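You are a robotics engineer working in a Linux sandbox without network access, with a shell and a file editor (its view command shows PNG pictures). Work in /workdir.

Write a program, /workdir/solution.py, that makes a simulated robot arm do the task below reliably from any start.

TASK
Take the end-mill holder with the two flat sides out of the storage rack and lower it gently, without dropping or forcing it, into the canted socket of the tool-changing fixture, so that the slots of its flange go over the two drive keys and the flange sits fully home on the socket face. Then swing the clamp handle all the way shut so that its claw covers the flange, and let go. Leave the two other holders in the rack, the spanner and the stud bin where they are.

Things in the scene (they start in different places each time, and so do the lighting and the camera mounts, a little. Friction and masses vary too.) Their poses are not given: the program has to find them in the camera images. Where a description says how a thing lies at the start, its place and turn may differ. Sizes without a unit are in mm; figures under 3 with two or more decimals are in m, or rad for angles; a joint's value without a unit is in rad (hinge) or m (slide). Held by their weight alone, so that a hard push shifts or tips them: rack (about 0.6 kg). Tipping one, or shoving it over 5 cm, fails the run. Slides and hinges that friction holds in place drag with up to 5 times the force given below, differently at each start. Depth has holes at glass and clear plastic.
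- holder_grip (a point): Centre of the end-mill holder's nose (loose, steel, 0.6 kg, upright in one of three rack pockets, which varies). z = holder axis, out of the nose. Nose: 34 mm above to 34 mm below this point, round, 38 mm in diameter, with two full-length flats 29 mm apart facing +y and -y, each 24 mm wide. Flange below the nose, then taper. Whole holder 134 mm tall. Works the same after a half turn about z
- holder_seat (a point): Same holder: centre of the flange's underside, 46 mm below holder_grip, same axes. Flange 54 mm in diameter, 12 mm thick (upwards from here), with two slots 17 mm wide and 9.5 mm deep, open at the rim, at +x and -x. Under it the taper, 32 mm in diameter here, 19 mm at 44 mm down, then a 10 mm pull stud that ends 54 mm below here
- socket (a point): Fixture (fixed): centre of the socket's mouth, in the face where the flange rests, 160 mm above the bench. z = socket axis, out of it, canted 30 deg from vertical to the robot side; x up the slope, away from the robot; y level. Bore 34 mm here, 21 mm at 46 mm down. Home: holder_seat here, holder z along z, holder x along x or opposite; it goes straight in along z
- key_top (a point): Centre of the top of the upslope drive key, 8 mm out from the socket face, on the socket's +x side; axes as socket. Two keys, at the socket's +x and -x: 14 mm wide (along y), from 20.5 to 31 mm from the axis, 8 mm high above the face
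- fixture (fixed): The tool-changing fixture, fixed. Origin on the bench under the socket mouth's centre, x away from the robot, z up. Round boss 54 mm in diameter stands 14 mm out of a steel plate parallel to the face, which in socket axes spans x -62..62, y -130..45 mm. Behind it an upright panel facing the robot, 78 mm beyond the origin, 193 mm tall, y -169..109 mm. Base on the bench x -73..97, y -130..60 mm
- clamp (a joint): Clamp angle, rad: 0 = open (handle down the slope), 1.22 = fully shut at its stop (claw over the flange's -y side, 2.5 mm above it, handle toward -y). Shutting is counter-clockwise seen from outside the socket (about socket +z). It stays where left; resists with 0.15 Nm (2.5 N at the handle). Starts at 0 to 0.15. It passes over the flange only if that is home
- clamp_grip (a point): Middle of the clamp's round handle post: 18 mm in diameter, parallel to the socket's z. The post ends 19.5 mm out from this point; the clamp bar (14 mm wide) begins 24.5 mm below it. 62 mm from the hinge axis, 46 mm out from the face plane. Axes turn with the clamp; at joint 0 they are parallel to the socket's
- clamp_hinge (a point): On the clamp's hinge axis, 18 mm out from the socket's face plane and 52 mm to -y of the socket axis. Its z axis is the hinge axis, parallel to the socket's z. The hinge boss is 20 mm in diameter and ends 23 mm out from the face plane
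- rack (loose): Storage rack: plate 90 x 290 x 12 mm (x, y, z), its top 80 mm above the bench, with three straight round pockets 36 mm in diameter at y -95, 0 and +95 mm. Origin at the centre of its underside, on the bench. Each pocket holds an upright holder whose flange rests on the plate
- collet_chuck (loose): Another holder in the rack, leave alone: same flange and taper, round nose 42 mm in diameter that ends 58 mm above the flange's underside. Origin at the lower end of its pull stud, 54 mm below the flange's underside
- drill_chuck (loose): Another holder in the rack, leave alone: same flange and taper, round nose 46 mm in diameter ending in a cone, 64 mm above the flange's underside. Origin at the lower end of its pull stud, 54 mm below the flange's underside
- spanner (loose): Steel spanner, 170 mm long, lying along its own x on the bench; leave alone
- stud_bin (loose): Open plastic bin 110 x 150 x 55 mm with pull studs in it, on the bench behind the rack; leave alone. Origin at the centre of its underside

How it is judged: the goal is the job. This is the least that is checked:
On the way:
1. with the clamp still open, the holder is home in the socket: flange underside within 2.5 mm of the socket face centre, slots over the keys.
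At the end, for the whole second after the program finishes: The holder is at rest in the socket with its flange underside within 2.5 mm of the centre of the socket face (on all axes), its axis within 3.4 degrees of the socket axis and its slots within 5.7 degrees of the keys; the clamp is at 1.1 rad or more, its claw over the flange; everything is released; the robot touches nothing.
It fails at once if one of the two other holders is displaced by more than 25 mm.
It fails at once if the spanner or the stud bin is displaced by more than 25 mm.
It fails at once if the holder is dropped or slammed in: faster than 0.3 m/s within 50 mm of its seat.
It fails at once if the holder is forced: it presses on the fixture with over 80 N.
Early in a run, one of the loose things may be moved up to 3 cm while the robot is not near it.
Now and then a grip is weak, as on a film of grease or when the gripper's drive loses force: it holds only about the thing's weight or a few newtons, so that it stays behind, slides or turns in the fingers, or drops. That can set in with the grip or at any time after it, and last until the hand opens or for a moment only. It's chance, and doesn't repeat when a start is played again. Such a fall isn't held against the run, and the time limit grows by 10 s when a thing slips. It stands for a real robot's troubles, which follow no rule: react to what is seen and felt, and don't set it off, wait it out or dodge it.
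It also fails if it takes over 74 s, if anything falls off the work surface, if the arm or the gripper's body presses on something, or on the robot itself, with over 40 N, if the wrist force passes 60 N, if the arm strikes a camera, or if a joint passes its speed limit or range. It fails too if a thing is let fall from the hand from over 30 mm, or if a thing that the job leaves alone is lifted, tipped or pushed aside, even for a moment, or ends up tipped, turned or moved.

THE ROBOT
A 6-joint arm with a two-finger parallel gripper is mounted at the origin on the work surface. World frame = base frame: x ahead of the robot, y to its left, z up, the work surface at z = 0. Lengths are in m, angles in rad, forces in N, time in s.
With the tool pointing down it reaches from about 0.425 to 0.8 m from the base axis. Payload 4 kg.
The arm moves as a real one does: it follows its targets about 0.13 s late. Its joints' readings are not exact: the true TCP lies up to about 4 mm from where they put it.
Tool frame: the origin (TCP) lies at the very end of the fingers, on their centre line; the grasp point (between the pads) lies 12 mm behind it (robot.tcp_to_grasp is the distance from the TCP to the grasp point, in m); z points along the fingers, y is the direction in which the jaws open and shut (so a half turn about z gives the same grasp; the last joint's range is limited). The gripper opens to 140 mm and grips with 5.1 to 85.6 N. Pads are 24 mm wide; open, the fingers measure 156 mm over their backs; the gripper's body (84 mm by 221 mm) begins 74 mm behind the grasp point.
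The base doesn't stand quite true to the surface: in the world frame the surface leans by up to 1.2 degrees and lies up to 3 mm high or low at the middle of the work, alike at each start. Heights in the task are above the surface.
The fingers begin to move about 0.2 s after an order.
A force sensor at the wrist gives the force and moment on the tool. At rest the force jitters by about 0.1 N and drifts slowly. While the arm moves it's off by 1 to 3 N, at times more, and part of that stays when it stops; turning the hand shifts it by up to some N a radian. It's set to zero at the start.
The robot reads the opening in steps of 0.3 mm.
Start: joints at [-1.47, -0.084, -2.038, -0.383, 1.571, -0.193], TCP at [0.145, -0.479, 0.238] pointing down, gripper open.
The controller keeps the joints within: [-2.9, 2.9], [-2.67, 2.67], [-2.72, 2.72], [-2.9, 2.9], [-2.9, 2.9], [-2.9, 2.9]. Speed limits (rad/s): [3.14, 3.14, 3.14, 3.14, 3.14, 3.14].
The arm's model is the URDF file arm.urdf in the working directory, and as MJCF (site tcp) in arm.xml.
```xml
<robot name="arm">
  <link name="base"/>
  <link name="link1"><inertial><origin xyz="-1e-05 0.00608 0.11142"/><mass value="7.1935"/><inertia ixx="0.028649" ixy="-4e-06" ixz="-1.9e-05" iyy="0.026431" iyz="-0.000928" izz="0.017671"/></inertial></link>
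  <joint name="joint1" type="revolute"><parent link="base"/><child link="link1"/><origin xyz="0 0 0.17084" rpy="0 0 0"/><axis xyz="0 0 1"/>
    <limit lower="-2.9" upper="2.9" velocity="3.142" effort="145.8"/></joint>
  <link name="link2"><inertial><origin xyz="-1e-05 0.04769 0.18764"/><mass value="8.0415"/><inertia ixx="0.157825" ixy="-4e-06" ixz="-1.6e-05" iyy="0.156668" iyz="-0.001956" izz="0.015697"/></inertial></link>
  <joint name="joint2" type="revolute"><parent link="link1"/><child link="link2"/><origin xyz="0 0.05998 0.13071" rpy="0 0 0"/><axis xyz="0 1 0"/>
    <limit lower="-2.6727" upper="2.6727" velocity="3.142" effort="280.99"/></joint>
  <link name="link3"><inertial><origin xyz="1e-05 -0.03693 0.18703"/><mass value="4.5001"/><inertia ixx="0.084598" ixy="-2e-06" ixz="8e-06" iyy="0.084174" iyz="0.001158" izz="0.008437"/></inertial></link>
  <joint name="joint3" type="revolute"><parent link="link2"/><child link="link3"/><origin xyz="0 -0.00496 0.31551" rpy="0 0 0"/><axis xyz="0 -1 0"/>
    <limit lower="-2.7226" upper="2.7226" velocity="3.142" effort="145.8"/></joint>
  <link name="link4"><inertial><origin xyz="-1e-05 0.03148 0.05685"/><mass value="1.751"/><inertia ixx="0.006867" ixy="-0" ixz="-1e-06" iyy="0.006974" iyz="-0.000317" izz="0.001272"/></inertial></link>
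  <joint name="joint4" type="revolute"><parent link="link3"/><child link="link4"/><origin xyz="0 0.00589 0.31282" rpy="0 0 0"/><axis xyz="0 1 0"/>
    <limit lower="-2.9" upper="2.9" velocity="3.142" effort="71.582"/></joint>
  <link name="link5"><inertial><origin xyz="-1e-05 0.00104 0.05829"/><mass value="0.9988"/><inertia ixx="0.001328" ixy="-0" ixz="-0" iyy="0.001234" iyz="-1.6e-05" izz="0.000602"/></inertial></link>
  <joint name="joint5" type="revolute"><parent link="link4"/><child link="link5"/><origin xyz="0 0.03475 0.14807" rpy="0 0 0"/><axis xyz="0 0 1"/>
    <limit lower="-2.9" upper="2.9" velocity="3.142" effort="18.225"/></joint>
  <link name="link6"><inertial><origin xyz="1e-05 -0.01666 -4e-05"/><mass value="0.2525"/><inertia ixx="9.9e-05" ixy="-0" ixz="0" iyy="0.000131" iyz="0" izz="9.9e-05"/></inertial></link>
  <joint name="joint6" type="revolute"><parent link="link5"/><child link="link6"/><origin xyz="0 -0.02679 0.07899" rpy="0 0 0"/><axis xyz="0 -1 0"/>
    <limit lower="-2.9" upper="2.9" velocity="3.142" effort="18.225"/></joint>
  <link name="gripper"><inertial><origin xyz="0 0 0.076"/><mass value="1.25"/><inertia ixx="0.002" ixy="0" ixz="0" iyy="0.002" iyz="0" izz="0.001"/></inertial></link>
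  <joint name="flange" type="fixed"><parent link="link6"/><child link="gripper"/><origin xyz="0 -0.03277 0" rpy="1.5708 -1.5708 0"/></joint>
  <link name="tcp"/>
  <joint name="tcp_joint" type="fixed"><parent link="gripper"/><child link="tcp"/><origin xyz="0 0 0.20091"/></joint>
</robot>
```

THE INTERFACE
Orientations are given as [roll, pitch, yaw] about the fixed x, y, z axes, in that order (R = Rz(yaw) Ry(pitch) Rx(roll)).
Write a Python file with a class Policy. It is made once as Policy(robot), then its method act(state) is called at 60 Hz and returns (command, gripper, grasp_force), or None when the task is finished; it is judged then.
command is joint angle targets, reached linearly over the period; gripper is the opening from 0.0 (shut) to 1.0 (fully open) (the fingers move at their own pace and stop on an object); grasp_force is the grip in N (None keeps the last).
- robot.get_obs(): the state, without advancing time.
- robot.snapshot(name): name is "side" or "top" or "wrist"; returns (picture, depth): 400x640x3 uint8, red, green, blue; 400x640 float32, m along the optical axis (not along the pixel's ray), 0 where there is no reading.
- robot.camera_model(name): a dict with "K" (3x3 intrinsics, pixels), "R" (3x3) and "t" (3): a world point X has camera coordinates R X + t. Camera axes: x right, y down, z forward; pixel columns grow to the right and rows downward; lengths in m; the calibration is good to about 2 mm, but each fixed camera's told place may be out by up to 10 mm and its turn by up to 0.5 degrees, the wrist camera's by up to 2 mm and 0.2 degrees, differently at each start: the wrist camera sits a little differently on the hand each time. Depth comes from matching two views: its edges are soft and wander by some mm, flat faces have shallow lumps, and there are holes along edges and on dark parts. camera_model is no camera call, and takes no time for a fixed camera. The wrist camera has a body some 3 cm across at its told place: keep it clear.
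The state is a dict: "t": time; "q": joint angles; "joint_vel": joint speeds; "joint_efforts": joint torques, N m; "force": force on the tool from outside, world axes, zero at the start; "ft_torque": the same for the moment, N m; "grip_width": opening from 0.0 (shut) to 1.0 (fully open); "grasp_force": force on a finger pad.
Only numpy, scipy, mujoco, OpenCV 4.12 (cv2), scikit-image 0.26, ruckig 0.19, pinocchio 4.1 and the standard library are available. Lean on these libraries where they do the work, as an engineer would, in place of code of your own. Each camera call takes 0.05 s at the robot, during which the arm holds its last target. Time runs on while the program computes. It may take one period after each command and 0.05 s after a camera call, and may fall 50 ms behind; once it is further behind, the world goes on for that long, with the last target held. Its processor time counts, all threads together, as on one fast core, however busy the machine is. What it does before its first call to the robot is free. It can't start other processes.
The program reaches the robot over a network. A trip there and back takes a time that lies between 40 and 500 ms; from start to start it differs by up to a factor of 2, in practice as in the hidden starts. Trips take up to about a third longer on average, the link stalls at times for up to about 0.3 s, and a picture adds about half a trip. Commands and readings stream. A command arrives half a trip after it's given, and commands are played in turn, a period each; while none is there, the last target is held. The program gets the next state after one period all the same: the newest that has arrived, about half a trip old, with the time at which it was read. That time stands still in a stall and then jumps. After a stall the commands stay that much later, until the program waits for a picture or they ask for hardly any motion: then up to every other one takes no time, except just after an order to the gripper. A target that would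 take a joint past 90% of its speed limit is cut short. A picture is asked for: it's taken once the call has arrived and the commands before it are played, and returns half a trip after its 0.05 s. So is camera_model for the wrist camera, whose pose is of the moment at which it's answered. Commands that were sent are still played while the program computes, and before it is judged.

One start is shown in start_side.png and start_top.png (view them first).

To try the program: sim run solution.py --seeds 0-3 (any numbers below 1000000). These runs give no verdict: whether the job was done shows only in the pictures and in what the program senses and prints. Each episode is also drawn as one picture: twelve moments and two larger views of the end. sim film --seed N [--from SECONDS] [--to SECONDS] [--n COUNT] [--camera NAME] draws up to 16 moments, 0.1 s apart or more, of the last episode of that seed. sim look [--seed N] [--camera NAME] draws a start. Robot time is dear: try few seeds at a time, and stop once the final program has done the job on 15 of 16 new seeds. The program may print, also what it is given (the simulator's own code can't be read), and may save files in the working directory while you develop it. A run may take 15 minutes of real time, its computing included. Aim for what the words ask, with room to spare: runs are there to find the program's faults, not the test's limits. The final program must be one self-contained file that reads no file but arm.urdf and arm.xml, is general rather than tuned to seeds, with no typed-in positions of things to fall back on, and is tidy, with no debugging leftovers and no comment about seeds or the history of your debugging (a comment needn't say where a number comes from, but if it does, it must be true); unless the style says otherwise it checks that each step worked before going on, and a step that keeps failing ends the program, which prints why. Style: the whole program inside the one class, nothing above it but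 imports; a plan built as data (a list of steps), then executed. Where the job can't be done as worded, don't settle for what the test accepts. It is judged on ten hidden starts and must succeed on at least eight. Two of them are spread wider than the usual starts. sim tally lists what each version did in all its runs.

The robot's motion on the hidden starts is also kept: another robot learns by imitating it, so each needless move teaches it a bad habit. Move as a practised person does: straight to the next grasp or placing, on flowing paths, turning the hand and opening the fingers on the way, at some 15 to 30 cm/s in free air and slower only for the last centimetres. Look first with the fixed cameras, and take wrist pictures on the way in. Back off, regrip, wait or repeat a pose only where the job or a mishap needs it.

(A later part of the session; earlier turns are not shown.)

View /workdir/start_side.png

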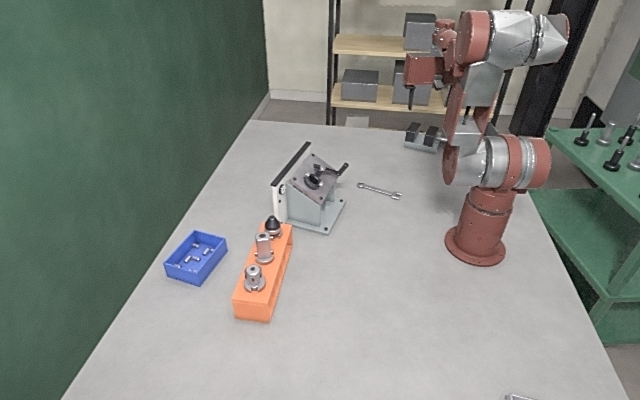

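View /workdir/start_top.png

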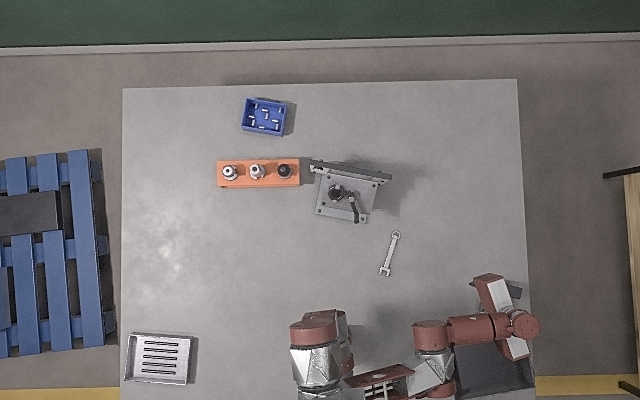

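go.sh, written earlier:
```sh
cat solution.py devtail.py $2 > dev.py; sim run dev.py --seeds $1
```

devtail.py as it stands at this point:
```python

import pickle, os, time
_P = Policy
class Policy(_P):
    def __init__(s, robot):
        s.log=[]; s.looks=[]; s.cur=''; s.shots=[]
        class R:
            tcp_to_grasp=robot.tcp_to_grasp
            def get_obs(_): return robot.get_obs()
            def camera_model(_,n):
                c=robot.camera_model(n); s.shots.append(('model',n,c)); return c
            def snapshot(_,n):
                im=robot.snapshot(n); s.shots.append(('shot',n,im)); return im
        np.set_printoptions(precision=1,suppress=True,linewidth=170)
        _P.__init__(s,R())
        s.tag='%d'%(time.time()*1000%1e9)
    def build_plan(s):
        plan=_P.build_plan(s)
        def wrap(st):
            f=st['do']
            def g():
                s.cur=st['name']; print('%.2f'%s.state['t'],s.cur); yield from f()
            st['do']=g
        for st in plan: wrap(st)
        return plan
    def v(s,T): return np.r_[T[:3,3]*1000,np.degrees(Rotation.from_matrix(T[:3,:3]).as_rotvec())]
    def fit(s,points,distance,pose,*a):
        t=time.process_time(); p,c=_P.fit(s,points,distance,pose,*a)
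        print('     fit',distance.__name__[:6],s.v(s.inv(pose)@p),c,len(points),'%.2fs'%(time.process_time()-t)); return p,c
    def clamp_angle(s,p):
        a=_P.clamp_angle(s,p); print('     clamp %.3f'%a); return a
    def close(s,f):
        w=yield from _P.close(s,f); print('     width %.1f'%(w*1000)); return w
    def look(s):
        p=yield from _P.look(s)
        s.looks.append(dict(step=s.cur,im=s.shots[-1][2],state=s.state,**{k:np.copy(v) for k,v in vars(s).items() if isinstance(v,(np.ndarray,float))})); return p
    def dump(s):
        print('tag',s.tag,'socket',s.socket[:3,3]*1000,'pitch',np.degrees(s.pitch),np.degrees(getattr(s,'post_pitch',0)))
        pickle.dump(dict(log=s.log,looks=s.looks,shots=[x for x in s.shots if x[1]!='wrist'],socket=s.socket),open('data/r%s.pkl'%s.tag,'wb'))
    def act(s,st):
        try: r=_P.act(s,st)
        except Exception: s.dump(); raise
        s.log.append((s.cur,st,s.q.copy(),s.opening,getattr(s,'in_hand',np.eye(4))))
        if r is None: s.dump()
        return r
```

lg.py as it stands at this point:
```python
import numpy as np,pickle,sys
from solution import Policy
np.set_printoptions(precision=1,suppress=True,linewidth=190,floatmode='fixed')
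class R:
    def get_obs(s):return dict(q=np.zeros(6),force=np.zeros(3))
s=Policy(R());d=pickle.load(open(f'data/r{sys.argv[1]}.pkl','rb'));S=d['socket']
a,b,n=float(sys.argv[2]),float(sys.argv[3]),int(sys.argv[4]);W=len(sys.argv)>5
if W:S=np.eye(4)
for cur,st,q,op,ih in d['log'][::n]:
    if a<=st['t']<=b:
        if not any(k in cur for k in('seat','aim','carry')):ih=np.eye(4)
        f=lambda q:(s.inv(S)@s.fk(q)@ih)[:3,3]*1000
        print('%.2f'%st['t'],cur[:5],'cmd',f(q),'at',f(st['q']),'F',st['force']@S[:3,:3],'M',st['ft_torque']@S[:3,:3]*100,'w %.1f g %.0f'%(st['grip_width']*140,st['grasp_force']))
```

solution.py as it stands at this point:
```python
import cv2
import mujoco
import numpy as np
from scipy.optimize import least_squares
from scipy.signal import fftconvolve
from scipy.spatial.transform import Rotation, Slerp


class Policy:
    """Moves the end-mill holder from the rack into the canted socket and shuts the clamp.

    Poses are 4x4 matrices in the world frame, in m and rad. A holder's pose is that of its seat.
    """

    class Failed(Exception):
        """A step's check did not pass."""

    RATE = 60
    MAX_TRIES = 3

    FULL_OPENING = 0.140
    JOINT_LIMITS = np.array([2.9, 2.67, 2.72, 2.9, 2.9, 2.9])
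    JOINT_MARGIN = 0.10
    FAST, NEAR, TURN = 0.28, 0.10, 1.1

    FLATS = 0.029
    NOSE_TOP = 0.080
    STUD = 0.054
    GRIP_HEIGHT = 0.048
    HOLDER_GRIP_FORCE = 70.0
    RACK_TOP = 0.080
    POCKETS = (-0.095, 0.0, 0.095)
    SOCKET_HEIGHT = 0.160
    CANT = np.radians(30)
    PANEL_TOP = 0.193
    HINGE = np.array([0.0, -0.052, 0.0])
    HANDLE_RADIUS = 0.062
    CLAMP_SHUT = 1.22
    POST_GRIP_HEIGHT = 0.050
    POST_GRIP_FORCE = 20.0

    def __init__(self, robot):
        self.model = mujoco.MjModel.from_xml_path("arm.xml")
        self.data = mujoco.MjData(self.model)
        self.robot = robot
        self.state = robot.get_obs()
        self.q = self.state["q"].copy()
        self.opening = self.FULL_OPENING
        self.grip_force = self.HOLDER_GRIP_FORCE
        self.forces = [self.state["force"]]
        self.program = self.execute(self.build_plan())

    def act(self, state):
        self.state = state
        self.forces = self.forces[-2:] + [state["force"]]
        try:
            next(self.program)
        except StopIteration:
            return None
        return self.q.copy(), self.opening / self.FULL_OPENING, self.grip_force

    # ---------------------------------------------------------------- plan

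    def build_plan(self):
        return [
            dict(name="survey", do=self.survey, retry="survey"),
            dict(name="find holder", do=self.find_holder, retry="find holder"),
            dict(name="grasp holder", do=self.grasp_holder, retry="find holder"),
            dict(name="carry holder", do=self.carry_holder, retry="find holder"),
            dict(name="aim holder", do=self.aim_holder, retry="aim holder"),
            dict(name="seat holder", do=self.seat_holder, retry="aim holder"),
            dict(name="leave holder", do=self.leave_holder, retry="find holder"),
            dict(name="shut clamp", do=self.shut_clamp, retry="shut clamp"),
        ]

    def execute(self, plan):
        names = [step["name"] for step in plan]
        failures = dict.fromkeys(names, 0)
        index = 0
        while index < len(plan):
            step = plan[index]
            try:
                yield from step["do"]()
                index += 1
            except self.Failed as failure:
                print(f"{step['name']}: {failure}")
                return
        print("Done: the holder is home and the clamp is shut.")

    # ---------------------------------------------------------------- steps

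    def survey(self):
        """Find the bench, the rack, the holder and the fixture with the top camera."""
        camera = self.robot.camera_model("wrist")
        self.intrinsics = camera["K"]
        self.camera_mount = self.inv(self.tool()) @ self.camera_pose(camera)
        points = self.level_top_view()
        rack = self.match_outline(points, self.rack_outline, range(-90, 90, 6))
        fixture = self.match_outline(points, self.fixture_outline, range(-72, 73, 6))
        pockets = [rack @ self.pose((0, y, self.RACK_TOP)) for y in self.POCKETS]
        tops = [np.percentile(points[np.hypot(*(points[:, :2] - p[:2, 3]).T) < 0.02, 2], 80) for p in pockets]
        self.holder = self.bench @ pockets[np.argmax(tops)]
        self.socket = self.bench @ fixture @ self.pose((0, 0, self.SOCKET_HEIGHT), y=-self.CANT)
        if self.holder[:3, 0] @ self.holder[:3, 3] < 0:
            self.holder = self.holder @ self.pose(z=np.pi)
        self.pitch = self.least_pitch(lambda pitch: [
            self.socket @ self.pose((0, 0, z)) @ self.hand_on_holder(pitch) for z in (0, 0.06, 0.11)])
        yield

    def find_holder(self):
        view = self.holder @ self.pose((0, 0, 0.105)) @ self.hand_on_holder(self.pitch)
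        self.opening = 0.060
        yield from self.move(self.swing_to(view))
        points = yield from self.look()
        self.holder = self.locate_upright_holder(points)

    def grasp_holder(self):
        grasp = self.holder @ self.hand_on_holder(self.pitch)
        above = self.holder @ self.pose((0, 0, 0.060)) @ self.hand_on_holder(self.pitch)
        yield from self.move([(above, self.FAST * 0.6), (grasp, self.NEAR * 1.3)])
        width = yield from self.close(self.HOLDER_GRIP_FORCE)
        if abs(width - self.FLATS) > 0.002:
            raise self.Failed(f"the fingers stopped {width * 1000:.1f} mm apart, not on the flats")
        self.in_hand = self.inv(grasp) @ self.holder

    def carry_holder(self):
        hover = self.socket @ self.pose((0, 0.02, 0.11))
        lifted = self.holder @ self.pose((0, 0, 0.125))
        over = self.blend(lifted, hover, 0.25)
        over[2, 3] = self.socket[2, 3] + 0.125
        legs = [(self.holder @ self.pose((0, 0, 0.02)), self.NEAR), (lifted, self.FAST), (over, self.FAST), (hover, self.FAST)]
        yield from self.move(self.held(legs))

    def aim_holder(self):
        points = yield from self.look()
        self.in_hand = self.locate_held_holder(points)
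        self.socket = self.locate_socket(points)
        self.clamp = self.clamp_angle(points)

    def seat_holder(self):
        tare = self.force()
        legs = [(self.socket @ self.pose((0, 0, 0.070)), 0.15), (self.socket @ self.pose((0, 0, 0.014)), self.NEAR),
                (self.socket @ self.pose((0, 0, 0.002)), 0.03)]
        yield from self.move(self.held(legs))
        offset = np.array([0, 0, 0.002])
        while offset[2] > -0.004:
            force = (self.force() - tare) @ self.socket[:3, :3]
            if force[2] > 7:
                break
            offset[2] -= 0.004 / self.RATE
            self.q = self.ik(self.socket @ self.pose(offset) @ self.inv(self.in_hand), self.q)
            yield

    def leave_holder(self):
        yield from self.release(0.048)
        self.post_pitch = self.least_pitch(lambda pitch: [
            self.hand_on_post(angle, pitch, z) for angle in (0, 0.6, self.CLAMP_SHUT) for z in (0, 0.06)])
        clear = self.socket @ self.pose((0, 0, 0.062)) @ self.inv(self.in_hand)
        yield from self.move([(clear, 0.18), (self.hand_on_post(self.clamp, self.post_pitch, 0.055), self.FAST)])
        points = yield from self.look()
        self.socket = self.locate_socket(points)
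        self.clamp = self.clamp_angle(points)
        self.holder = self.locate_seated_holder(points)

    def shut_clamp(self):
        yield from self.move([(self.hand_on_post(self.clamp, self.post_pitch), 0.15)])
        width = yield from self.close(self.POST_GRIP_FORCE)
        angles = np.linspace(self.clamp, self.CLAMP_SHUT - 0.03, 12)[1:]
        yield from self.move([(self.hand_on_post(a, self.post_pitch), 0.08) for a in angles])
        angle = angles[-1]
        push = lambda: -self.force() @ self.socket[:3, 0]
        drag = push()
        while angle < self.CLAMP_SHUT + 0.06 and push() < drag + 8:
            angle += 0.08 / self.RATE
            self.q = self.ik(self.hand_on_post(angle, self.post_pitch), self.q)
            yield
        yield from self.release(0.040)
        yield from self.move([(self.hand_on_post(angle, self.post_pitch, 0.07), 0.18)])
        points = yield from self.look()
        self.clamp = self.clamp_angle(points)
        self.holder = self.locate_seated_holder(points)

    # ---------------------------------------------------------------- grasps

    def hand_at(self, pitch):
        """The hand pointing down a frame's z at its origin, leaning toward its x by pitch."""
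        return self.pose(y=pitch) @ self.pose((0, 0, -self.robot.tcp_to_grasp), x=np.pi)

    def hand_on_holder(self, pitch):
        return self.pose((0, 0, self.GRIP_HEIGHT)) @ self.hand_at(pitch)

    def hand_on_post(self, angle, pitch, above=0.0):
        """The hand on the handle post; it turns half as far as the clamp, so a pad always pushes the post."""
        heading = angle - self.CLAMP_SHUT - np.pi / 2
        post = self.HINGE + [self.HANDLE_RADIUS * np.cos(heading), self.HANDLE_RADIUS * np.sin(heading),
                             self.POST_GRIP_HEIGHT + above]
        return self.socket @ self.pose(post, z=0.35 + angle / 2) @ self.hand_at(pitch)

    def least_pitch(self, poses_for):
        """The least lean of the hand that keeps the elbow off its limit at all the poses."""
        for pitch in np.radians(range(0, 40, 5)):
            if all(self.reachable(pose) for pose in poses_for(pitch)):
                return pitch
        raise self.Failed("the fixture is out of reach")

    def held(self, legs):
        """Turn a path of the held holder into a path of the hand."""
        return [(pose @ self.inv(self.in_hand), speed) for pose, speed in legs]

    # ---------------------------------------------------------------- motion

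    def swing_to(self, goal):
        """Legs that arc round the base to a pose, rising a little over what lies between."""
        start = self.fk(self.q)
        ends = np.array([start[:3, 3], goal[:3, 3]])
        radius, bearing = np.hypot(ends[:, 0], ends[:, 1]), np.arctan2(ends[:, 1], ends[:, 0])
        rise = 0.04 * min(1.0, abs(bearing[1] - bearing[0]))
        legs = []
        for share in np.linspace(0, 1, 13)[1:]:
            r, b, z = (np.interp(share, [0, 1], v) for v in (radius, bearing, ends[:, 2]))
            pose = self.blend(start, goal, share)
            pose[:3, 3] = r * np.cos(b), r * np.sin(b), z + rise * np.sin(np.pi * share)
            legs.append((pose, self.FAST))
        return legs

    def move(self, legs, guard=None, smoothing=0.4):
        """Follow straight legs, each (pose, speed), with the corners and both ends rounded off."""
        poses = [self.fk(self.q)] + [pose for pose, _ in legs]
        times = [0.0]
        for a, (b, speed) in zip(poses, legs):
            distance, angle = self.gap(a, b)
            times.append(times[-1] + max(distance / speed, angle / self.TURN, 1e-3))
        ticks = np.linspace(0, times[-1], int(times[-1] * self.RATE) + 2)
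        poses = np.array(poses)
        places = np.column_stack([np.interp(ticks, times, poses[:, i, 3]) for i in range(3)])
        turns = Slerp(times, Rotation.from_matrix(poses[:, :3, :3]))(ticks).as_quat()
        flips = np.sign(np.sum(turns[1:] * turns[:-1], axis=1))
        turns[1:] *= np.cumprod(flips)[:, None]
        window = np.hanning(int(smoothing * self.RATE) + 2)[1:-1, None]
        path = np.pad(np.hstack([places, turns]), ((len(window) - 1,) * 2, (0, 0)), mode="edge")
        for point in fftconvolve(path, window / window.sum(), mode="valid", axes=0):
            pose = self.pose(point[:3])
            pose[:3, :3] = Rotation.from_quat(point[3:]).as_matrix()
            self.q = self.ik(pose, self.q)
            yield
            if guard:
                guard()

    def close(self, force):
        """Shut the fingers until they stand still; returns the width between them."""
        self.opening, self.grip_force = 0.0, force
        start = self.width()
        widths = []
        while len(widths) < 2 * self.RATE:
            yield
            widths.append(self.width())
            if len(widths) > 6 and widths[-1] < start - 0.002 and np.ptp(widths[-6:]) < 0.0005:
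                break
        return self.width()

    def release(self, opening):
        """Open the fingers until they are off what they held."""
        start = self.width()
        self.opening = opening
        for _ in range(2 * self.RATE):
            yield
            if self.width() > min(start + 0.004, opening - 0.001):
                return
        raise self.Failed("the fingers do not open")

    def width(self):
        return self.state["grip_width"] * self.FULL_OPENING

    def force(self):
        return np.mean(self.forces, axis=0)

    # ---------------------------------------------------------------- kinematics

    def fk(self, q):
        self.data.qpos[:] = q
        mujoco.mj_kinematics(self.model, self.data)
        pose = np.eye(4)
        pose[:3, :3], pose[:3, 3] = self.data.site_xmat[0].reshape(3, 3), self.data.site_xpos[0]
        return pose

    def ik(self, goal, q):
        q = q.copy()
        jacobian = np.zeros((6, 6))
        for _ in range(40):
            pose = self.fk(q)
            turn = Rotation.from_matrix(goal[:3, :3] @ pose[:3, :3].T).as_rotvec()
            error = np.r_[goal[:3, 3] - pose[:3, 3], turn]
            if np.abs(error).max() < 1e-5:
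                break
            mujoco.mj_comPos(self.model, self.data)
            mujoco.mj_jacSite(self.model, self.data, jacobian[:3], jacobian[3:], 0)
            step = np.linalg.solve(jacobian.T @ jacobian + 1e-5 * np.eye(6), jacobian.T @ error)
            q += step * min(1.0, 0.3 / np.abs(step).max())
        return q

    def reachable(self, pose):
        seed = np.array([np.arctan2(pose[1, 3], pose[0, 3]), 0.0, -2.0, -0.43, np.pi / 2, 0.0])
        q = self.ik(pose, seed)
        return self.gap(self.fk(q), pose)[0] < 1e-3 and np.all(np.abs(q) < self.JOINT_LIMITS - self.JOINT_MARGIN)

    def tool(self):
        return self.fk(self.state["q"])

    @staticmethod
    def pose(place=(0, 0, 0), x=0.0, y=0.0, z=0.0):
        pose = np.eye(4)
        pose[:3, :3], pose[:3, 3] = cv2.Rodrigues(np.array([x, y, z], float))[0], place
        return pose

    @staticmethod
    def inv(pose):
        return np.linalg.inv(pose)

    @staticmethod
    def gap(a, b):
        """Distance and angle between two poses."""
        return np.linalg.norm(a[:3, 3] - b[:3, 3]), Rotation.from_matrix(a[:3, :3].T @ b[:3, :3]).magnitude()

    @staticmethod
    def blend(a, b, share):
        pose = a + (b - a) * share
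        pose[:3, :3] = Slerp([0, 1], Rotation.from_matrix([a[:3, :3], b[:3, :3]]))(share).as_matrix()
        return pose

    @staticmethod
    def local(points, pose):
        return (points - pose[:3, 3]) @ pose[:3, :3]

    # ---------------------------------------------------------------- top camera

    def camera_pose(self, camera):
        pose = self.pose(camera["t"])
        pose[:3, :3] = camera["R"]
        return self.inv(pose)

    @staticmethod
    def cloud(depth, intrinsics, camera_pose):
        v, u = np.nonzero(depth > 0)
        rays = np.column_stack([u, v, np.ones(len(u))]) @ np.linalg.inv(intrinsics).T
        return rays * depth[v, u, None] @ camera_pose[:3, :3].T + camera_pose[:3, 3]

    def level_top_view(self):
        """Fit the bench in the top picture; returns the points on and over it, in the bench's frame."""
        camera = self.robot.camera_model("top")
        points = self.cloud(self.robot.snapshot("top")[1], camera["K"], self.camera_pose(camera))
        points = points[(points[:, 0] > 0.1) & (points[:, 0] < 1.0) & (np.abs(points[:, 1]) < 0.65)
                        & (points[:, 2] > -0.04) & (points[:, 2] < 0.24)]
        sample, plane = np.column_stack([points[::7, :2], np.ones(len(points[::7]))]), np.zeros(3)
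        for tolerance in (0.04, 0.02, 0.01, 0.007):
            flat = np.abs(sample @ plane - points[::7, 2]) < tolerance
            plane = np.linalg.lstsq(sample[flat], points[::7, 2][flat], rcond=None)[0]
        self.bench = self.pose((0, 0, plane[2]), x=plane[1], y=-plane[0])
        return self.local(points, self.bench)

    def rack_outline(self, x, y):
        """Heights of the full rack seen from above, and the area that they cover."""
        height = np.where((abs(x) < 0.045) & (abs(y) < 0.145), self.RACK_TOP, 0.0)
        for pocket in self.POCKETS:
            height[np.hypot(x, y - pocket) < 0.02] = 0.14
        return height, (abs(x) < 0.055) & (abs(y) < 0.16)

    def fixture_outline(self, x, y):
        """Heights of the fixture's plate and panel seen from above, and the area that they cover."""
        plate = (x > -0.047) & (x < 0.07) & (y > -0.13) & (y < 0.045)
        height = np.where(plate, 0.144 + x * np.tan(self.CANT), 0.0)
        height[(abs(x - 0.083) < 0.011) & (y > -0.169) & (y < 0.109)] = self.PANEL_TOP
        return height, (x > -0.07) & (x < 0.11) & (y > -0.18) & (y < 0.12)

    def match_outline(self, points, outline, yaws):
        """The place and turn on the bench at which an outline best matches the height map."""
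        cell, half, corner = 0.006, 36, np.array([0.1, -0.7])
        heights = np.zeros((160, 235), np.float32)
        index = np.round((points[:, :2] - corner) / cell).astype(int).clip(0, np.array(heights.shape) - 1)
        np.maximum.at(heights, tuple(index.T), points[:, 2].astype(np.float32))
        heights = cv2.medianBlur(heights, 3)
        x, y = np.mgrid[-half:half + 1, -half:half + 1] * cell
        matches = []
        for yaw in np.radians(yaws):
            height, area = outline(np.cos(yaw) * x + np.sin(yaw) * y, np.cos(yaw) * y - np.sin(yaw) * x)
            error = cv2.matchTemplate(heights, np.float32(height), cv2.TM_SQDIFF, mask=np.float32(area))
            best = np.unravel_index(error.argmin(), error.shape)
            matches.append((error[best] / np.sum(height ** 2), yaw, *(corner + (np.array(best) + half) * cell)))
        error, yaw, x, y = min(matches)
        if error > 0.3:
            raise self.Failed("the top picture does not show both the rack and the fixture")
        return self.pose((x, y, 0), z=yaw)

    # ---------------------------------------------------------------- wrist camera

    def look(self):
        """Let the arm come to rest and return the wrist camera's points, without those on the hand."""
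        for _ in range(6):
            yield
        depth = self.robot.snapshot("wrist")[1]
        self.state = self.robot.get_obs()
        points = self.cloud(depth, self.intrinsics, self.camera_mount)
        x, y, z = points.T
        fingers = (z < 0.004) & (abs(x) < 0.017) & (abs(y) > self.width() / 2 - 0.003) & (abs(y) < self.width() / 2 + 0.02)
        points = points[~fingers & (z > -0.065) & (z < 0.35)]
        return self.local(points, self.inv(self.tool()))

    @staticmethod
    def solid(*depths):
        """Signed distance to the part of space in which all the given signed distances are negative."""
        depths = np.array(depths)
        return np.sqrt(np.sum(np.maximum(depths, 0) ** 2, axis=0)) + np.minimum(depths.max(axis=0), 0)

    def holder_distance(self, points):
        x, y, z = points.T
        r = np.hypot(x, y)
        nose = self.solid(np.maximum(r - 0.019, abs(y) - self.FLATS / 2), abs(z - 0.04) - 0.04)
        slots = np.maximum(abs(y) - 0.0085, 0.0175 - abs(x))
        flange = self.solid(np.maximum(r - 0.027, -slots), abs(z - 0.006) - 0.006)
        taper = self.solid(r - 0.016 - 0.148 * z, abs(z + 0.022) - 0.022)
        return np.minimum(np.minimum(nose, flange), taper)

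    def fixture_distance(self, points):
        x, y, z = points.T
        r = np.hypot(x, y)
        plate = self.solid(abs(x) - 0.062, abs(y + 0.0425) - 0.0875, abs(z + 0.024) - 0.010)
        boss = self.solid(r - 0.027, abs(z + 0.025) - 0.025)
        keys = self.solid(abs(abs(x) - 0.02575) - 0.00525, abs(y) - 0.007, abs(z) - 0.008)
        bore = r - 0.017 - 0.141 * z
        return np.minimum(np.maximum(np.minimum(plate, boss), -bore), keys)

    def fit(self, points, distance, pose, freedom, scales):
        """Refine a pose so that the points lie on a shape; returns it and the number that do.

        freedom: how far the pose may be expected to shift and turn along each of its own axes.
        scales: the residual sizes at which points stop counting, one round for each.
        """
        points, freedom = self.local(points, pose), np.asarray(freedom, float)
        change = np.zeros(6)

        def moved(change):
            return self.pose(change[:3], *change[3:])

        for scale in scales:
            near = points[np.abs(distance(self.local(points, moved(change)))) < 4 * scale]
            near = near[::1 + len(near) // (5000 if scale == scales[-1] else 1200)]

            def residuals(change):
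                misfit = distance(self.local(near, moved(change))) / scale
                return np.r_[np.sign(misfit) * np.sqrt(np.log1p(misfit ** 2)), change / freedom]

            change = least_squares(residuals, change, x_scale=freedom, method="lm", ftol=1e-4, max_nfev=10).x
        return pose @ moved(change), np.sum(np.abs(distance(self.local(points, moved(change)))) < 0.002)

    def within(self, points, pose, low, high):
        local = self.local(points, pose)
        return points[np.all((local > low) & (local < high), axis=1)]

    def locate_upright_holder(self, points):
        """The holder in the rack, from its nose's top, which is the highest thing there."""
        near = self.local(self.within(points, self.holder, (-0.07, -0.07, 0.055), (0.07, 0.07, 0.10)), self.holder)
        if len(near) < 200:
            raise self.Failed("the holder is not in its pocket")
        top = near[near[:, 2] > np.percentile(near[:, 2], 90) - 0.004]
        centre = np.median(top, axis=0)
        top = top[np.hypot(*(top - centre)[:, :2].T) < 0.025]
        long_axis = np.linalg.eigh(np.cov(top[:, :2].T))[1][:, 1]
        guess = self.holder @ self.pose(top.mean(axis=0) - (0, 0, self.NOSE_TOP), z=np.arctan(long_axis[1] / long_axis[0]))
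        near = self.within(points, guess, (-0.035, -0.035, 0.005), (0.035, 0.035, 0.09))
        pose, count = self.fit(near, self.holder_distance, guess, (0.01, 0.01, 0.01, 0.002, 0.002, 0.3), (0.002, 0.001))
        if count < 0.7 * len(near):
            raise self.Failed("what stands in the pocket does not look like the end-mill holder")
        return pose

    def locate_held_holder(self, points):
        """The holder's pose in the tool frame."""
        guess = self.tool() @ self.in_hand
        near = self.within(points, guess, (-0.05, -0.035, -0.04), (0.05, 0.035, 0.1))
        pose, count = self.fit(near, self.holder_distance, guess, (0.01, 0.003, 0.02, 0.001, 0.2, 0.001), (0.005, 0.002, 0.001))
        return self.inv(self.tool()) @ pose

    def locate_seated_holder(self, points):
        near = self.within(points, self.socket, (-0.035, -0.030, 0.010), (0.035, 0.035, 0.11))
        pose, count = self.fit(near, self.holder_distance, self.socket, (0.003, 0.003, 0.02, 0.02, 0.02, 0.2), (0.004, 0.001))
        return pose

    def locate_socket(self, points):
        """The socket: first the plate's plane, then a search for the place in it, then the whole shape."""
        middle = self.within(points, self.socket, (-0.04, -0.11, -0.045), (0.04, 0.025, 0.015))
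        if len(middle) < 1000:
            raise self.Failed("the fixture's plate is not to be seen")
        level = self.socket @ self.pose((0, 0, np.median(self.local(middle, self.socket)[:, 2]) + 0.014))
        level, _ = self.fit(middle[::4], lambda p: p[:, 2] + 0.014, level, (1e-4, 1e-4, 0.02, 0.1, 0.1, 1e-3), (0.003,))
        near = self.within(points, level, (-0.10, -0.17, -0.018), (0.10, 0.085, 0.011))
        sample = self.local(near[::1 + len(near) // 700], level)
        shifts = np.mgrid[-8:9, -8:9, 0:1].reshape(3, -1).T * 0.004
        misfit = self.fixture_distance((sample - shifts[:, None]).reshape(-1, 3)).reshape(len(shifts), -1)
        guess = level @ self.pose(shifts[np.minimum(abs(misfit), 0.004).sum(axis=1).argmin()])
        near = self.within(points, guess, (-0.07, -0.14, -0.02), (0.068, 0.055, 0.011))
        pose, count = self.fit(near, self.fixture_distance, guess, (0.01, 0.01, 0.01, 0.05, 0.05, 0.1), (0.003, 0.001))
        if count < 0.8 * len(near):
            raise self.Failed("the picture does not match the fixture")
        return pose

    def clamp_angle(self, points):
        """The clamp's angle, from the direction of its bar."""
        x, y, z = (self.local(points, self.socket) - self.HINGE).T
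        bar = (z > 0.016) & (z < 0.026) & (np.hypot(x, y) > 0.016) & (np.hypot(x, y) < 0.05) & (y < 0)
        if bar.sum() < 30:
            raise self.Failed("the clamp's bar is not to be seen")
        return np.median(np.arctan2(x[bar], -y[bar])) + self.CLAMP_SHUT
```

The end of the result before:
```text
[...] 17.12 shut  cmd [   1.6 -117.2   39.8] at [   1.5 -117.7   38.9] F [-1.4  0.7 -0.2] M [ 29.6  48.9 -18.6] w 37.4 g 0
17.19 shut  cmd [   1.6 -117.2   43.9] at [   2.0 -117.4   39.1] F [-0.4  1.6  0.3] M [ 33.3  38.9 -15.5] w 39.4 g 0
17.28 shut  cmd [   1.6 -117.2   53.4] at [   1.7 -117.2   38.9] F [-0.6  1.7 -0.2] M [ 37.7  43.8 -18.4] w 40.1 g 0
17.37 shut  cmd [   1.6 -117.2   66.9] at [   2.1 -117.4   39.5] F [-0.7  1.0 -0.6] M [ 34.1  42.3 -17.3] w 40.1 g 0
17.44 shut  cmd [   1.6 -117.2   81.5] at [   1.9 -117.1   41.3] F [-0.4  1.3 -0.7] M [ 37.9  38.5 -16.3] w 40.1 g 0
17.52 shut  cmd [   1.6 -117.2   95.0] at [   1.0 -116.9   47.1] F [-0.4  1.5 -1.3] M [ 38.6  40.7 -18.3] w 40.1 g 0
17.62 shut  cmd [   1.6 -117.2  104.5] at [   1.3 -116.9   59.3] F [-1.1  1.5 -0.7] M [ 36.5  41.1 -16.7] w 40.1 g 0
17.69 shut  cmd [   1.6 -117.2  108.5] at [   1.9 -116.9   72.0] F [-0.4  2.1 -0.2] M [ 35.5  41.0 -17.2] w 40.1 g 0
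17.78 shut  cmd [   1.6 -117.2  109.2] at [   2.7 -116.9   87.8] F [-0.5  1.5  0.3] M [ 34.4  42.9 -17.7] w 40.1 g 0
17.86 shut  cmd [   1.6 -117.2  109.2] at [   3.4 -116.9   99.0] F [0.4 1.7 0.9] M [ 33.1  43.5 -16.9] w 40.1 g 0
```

```bash
cd /workdir; python - <<'E'
s=open('solution.py').read()
def between(a,b,new):
    global s
    i=s.index(a);j=s.index(b,i);s=s[:i]+new+s[j:]
def rep(a,b):
    global s
    assert s.count(a)==1,a
    s=s.replace(a,b)
rep('''        """A step's check did not pass."""
''','''        """A step's check did not pass; kind picks the step that the plan goes back to."""

        def __init__(self, reason, kind="failed"):
            super().__init__(reason)
            self.kind = kind
''')
rep("    HOLDER_GRIP_FORCE = 70.0\n","    HOLDER_GRIP_FORCE = 70.0\n    SEATING_GRIP_FORCE = 30.0\n")
rep("MAX_TRIES = 3","MAX_TRIES = 4")
rep("from scipy.spatial.transform","from scipy.spatial import cKDTree\nfrom scipy.spatial.transform")
between("    def build_plan","    # ---------------------------------------------------------------- steps",'''    def build_plan(self):
        """Steps in order. Each names the step to go on from for each way in which it can fail."""
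        return [
            dict(name="survey", do=self.survey, failed="survey"),
            dict(name="find holder", do=self.find_holder, failed="search"),
            dict(name="grasp holder", do=self.grasp_holder, failed="find holder"),
            dict(name="carry holder", do=self.carry_holder, failed="find holder", lost="search"),
            dict(name="aim holder", do=self.aim_holder, failed="aim holder", lost="search"),
            dict(name="seat holder", do=self.seat_holder, failed="aim holder", lost="search"),
            dict(name="leave holder", do=self.leave_holder, failed="find holder"),
            dict(name="shut clamp", do=self.shut_clamp, failed="shut clamp", lost="search", then="done"),
            dict(name="search", do=self.search, failed="search", then="find holder"),
        ]

    def execute(self, plan):
        names = [step["name"] for step in plan] + ["done"]
        failures = dict.fromkeys(names, 0)
        name = names[0]
        while name != "done":
            step = plan[names.index(name)]
            try:
                yield from step["do"]()
                name = step.get("then", names[names.index(name) + 1])
            except self.Failed as failure:
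                print(f"{name}: {failure}")
                failures[name] += 1
                if failures[name] >= self.MAX_TRIES:
                    print(f"Stopped: '{name}' failed {self.MAX_TRIES} times.")
                    return
                name = step.get(failure.kind, step["failed"])
        print("Done: the holder is home and the clamp is shut.")

''')
between("    def find_holder","    # ---------------------------------------------------------------- grasps",'''    def find_holder(self):
        """Go over the standing holder and locate it with the wrist camera."""
        view = self.holder @ self.pose((0, 0, 0.105)) @ self.hand_on_holder(self.pitch)
        self.opening = 0.060
        yield from self.move(self.swing_to(view))
        points = yield from self.look()
        self.holder = self.locate_standing_holder(points, self.holder)

    def grasp_holder(self):
        """Come down over the nose and grip its flats."""
        hand = self.hand_on_holder(self.pitch)
        above = self.holder @ self.pose((0, 0, 0.060)) @ hand
        grasp = self.holder @ hand
        yield from self.move([(above, 0.17), (grasp, 0.13)])
        width = yield from self.close(self.HOLDER_GRIP_FORCE)
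        if abs(width - self.FLATS) > 0.002:
            yield from self.release(0.060)
            yield from self.move([(above, 0.17)])
            raise self.Failed(f"the fingers stopped {width * 1000:.1f} mm apart, not on the flats")
        self.in_hand = self.inv(grasp) @ self.holder

    def carry_holder(self):
        """Draw the holder out and carry it over the other holders and the panel to above the socket."""
        hover = self.socket @ self.pose((0, 0.02, 0.11))
        legs = [(self.holder @ self.pose((0, 0, 0.02)), self.NEAR)]
        if self.gap(self.holder, self.socket)[0] > 0.05:
            lifted = self.holder @ self.pose((0, 0, 0.125))
            over = self.blend(lifted, hover, 0.25)
            over[2, 3] = self.socket[2, 3] + 0.125
            legs += [(lifted, self.FAST), (over, self.FAST)]
        else:
            hover = self.socket @ self.pose((0, 0, 0.11))

        def over_pocket():
            return np.hypot(*self.local((self.fk(self.q) @ self.in_hand)[:3, 3], self.holder)[:2]) < 0.015

        def trouble():
            return self.hand_empty() or (self.state["grasp_force"] < self.grip_force / 2 and over_pocket())

        if not (yield from self.move(self.held(legs + [(hover, self.FAST)]), trouble)):
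            return
        if self.hand_empty():
            raise self.Failed("the holder slipped out of the fingers", "failed" if over_pocket() else "lost")
        yield from self.set_down(self.holder)
        raise self.Failed("the grip went weak, so the holder was put back")

    def aim_holder(self):
        """Locate the socket and the held holder in one picture."""
        points = yield from self.look()
        if self.hand_empty():
            raise self.Failed("the holder slipped out of the fingers", "lost")
        self.in_hand = self.locate_held_holder(points)
        self.socket = self.locate_socket(points)
        self.clamp = self.clamp_angle(points)

    def seat_holder(self):
        """Lower the holder along the socket's axis until its flange rests on the face."""
        hover, tare = self.fk(self.q), self.force()
        self.grip_force = self.SEATING_GRIP_FORCE
        legs, limit = self.entry_path()
        legs += self.held([(self.socket @ self.pose((0, 0, 0.014)), self.NEAR),
                           (self.socket @ self.pose((0, 0, 0.002)), 0.03)])

        def trouble():
            return self.hand_empty() or (self.force() - tare) @ self.socket[:3, 2] > limit

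        if not (yield from self.move(legs, trouble)):
            yield from self.touch_down(self.socket, tare, 0.002)
        if self.hand_empty():
            raise self.Failed("the holder slipped out of the fingers", "lost")
        height = self.local((self.tool() @ self.in_hand)[:3, 3], self.socket)[2]
        if height > 0.012:
            self.grip_force = self.HOLDER_GRIP_FORCE
            out = self.held([(self.socket @ self.pose((0, 0, max(height + 0.01, 0.075))), 0.15)])
            yield from self.move(out + [(hover, 0.15)], smoothing=0.2)
            raise self.Failed(f"the holder was stopped {height * 1000:.0f} mm short of home")

    def leave_holder(self):
        """Let go, cross to above the clamp's handle and see that the holder is home."""
        yield from self.release(0.048)
        self.post_pitch = self.least_pitch(lambda pitch: [
            self.hand_on_post(angle, pitch, z) for angle in (0, 0.6, self.CLAMP_SHUT) for z in (0, 0.06)])
        clear = self.fk(self.q)
        clear[:3, 3] += self.socket[:3, 2] * (0.098 - self.local(clear[:3, 3], self.socket)[2])
        yield from self.move([(clear, 0.18), (self.hand_on_post(self.clamp, self.post_pitch, 0.055), self.FAST)])
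        yield from self.inspect()

    def shut_clamp(self):
        """Take the handle, swing it to its stop, let go and see that it is shut."""
        above = self.hand_on_post(self.clamp, self.post_pitch, 0.05)
        yield from self.move([(above, self.FAST), (self.hand_on_post(self.clamp, self.post_pitch), 0.15)])
        width = yield from self.close(self.POST_GRIP_FORCE)
        if abs(width - 0.018) < 0.004:
            yield from self.swing_handle()
        yield from self.release(0.040)
        clear = self.fk(self.q)
        clear[:3, 3] += self.socket[:3, 2] * 0.060
        yield from self.move([(clear, 0.18)])
        yield from self.inspect()
        if self.clamp < self.CLAMP_SHUT - 0.05:
            raise self.Failed(f"the clamp stands at {self.clamp:.2f} rad")

    def search(self):
        raise self.Failed("todo")
        yield

    # ---------------------------------------------------------------- parts of steps

    def inspect(self):
        """Locate the socket, the clamp and the holder anew, and check that the holder is home."""
        points = yield from self.look()
        self.socket = self.locate_socket(points)
        self.clamp = self.clamp_angle(points)
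        self.holder = self.locate_standing_holder(points, self.socket)
        height = self.local(self.holder[:3, 3], self.socket)[2]
        if height > 0.002 or self.gap(self.holder, self.socket)[1] > 0.1:
            raise self.Failed(f"the holder is not home: its flange is {height * 1000:.1f} mm off the face")

    def entry_path(self):
        """Legs that bring the taper's tip into the mouth, and the push that means it missed.

        A holder that has swung in the fingers goes in tip first as it hangs, and the bore swings it back.
        """
        hand = self.fk(self.q)
        holder = hand @ self.in_hand
        if holder[:3, 2] @ self.socket[:3, 2] > np.cos(0.12):
            return self.held([(self.socket @ self.pose((0, 0, 0.070)), 0.15)]), 5.0
        holder[:3, 3] = self.socket[:3, 3]
        legs = self.held([(holder @ self.pose((0, 0, 0.075)), 0.15), (holder @ self.pose((0, 0, 0.040)), 0.06)])
        pads = np.array([0, 0, -self.robot.tcp_to_grasp])
        self.in_hand = self.inv(self.pose(self.local(pads, self.in_hand)) @ self.hand_at(self.pitch))
        return legs + self.held([(self.socket @ self.pose((0, 0, 0.036)), 0.06)]), 15.0

    def touch_down(self, place, tare, height):
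        """Creep down a place's axis, giving way sideways, until the held holder bears on it."""
        offset = np.array([0.0, 0.0, height])
        while offset[2] > -0.006 and not self.hand_empty():
            force = (self.force() - tare) @ place[:3, :3]
            if force[2] > 5.0:
                return
            offset += np.r_[np.clip(force[:2] * 4e-4, -0.003, 0.003), -0.003] / self.RATE
            self.q = self.ik(place @ self.pose(offset) @ self.inv(self.in_hand), self.q)
            yield

    def set_down(self, place):
        """Lower the held holder into a pocket, let go and draw the hand off it."""
        self.grip_force = self.SEATING_GRIP_FORCE
        height = self.local((self.fk(self.q) @ self.in_hand)[:3, 3], place)[2]
        legs = [(place @ self.pose((0, 0, min(height, z))), speed) for z, speed in ((0.07, 0.15), (0.012, self.NEAR), (0.001, 0.04))]
        yield from self.move(self.held(legs))
        yield from self.release(0.060)
        yield from self.move(self.held([(place @ self.pose((0, 0, 0.06)), 0.18)]))

    def swing_handle(self):
        """Swing the held handle, slowing as it nears the stop, until the push rises above the drag."""
        tare, angle, rate, lift, drags = self.force(), self.clamp, 0.0, 0.0, []
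        while angle < self.CLAMP_SHUT + 0.25:
            pads = (self.tool() @ self.pose((0, 0, -self.robot.tcp_to_grasp)))[:3, 3]
            x, y, _ = self.local(pads, self.socket) - self.HINGE
            left = -np.arctan2(x, -y)
            force = (self.force() - tare) @ self.socket[:3, :3]
            push = -force[0] * np.cos(left) - force[1] * -np.sin(left)
            if left > 0.1:
                drags = drags[-20:] + [push]
            if np.linalg.norm(force) > 38 or left < -0.07 or (left < 0.08 and drags and push > np.median(drags) + 5):
                return
            rate = min(rate + 4.0 / self.RATE, np.clip(1.7 * left, 0.12, 1.2))
            angle += rate / self.RATE
            lift += force[2] * 7e-5 / self.RATE
            self.q = self.ik(self.hand_on_post(angle, self.post_pitch, lift), self.q)
            yield

''')
rep("- force[1] * -np.sin(left)","+ force[1] * np.sin(left)")
rep('''        """Follow straight legs, each (pose, speed), with the corners and both ends rounded off."""''','''        """Follow straight legs, each (pose, speed), with the corners and both ends rounded off.

        Brakes and returns True as soon as trouble() is true.
        """''')
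rep("def move(self, legs, guard=None,","def move(self, legs, trouble=None,")
rep('''            self.q = self.ik(pose, self.q)
            yield
            if guard:
                guard()
''','''            step = self.ik(pose, self.q) - self.q
            self.q = self.q + step
            yield
            if trouble and trouble():
                for share in np.linspace(0.85, 0, 7):
                    self.q = self.q + share * step
                    yield
                return True
        return False
''')
rep('''    def force(self):''','''    def hand_empty(self):
        return self.width() < self.FLATS - 0.005

    def force(self):''')
rep('''        for _ in range(6):
            yield
        depth''','''        for _ in range(self.RATE):
            yield
            if np.abs(self.state["joint_vel"]).max() < 0.04 and np.abs(self.state["q"] - self.q).max() < 0.01:
                break
        depth''')
between("    def locate_upright_holder","    def locate_socket",'''    def locate_standing_holder(self, points, place):
        """The holder that stands at or near a place, starting from the top face of its nose."""
        near = self.local(self.within(points, place, (-0.065, -0.065, 0.066), (0.065, 0.065, 0.105)), place)
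        squeezed = near * (1, 1, 5)
        support = cKDTree(squeezed).query_ball_point(squeezed[::7], 0.016, return_length=True)
        if len(near) < 200 or support.max() < 150:
            raise self.Failed("the holder is not where it was expected", "lost")
        centre = near[::7][support.argmax()]
        top = near[(np.hypot(*(near - centre)[:, :2].T) < 0.028) & (abs(near[:, 2] - centre[2]) < 0.003)]
        long_axis = np.linalg.eigh(np.cov(top[:, :2].T))[1][:, 1]
        guess = place @ self.pose(top.mean(axis=0) - (0, 0, self.NOSE_TOP), z=np.arctan(long_axis[1] / long_axis[0]))
        near = self.within(points, guess, (-0.032, -0.032, 0.005), (0.032, 0.032, 0.09))
        pose, count = self.fit(near, self.holder_distance, guess, (0.01, 0.01, 0.01, 0.004, 0.004, 0.3), (0.002, 0.001))
        if count < 0.7 * len(near):
            raise self.Failed("what stands there does not look like the end-mill holder", "lost")
        return pose

    def locate_held_holder(self, points):
        """The holder's pose in the tool frame, however it has slid or swung between the pads."""
        tool = self.tool()
        near = self.within(points, tool, (-0.08, -0.03, -0.06), (0.08, 0.03, 0.11))
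        near = near[self.local(near, self.socket)[:, 2] > 0.035]
        sample, pads = self.local(near[::1 + len(near) // 250], tool), self.pose((0, 0, -self.robot.tcp_to_grasp))
        guesses = [pads @ self.pose(y=swing) @ self.inv(pads) @ self.in_hand @ self.pose((0, 0, slide))
                   for swing in np.arange(-6, 7) * 0.1 for slide in np.arange(-7, 6) * 0.006]
        guess = min(guesses, key=lambda g: np.minimum(abs(self.holder_distance(self.local(sample, g))), 0.006).sum())
        pose, count = self.fit(near, self.holder_distance, tool @ guess, (0.01, 0.003, 0.02, 0.001, 0.2, 0.001), (0.003, 0.001))
        if count < max(500, 0.6 * len(near)):
            raise self.Failed("the holder cannot be made out between the fingers")
        return self.inv(tool) @ pose

''')
open('solution.py','w').write(s)
s=open('devtail.py').read()
s=s.replace("    def close(","""    def locate_socket(s,p):
        a=s.socket;b=_P.locate_socket(s,p);print('     socket moved',s.v(s.inv(a)@b));return b
    def locate_held_holder(s,p):
        a=s.in_hand;b=_P.locate_held_holder(s,p);print('     in hand moved',s.v(s.inv(a)@b));return b
    def locate_standing_holder(s,p,a):
        b=_P.locate_standing_holder(s,p,a);print('     standing',s.v(s.inv(a)@b));return b
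    def close(""").replace("        print('     fit'","        if 0: print('     fit'").replace("(time.process_time()-t)); return p,c","(time.process_time()-t))\n        return p,c")
s=s.replace("getattr(s,'in_hand',np.eye(4))))","getattr(s,'in_hand',np.eye(4)),getattr(s,'socket',np.eye(4))))")
open('devtail.py','w').write(s)
s=open('lg.py').read()
s=s.replace("op,ih in","op,ih,So in").replace("        if not any","        if not W:S=So\n        if not any")
open('lg.py','w').write(s)
E
sh go.sh 1-4
```

```text
seed 1: ran (19.92 s, 0.45 s of it while the program computed)
  peaks (forces smoothed over 0.04 s; joint_speed as a share of its limit): {'wrist_N': 34.37, 'joint_speed': 0.38}
  printed:
    0.00 survey
    0.33 find holder
         standing [  3.4 -13.1  -1.4  -0.4  -0.  -14.6]
    4.15 grasp holder
         width 28.7
    5.88 carry holder
    8.05 aim holder
         in hand moved [-0.1  0.2 -0.4 -0.   0.3  0. ]
         socket moved [  6.  -10.2  -3.9  -0.4   0.    0. ]
         clamp 0.137
    8.52 seat holder
    11.33 leave holder
         socket moved [ 0.2 -0.9  0.1  0.   0.1 -0.5]
         clamp 0.139
         standing [-1.6  0.3  0.2  0.  -0.1  1. ]
    13.31 shut clamp
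         width 17.7
         socket moved [ 0.4 -0.6  0.3 -0.   0.1  0.2]
         clamp 1.261
         standing [-1.5 -0.   0.1 -0.3 -0.2  2.3]
    Done: the holder is home and the clamp is shut.
    tag 213575016 socket [ 494.6 -140.6  153.5] pitch 10.0 20.0
seed 2: ran (20.59 s, 0.42 s of it while the program computed)
  peaks (forces smoothed over 0.04 s; joint_speed as a share of its limit): {'wrist_N': 31.89, 'joint_speed': 0.35}
  printed:
    0.00 survey
    0.29 find holder
         standing [-21.1  -1.   -8.6  -0.2   0.3 -17.3]
    4.62 grasp holder
         width 28.7
    6.36 carry holder
    8.95 aim holder
         in hand moved [-1.  -1.5 -1.1 -0.   0.3  0. ]
         socket moved [-19.   -4.1  -1.   -1.1   0.5  -2. ]
         clamp 0.118
    9.30 seat holder
    11.88 leave holder
         socket moved [ 1.8 -0.8  1.1 -0.  -0.   0. ]
         clamp 0.101
         standing [-1.6  0.3 -0.  -0.1 -0.2  1.9]
    13.75 shut clamp
         width 17.7
         socket moved [ 1.2 -0.2  0.   0.1  0.   0. ]
         clamp 1.266
         standing [-1.5  0.4 -0.1 -0.1 -0.1  3.9]
    Done: the holder is home and the clamp is shut.
    tag 213575021 socket [ 474.3 -130.4  154.3] pitch 10.0 25.0
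seed 3: ran (20.46 s, 0.42 s of it while the program computed)
  peaks (forces smoothed over 0.04 s; joint_speed as a share of its limit): {'wrist_N': 40.38, 'joint_speed': 0.48}
  printed:
    0.00 survey
    0.35 find holder
         standing [-1.3  4.6 -1.2  0.1  0.2 15.9]
    4.33 grasp holder
         width 28.7
    6.06 carry holder
    8.72 aim holder
         in hand moved [ 0.2 -1.1 -1.   0.1  0.3  0. ]
         socket moved [-3.2 12.8 -3.4 -0.4  0.1 -2. ]
         clamp 0.128
    9.20 seat holder
    12.20 leave holder
         socket moved [-0.1 -0.7 -0.2  0.   0.   0.3]
         clamp 0.098
         standing [-0.9  0.5 -0.1 -0.2 -0.3  0.4]
    14.17 shut clamp
         width 17.7
         socket moved [ 0.9  0.1  0.4 -0.1  0.  -0.4]
         clamp 1.255
         standing [-1.4  0.4  0.   0.  -0.1  0. ]
    Done: the holder is home and the clamp is shut.
    tag 213575017 socket [ 559.7 -209.4  154.2] pitch 0.0 0.0
seed 4: ran (19.44 s, 0.4 s of it while the program computed)
  peaks (forces smoothed over 0.04 s; joint_speed as a share of its limit): {'wrist_N': 40.33, 'joint_speed': 0.45}
  printed:
    0.00 survey
    0.35 find holder
         standing [ 1.7  0.4  8.9 -0.1  0.1 -0.5]
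    3.97 grasp holder
         width 28.7
    5.73 carry holder
    8.03 aim holder
         in hand moved [-0.4 -1.1 -0.4 -0.   0.6  0. ]
         socket moved [8.3 3.9 4.5 1.1 0.1 1.3]
         clamp 0.057
    8.47 seat holder
    11.15 leave holder
         socket moved [ 0.3 -0.2  0.   0.1  0.   0.4]
         clamp 0.041
         standing [-1.1  0.7  0.2  0.  -0.  -0. ]
    13.10 shut clamp
         width 17.7
         socket moved [ 1.  -0.1  0.8 -0.  -0.   0. ]
         clamp 1.248
         standing [-1.2  0.6  0.2 -0.  -0.2  1. ]
    Done: the holder is home and the clamp is shut.
    tag 213575017 socket [ 663.3 -213.1  151.8] pitch 0.0 0.0
seed 1 drawn, picture: /workdir/pics/film_18_1.png
seed 2 drawn, picture: /workdir/pics/film_18_2.png
seed 3 drawn, picture: /workdir/pics/film_18_3.png
seed 4 drawn, picture: /workdir/pics/film_18_4.png
4 run
```

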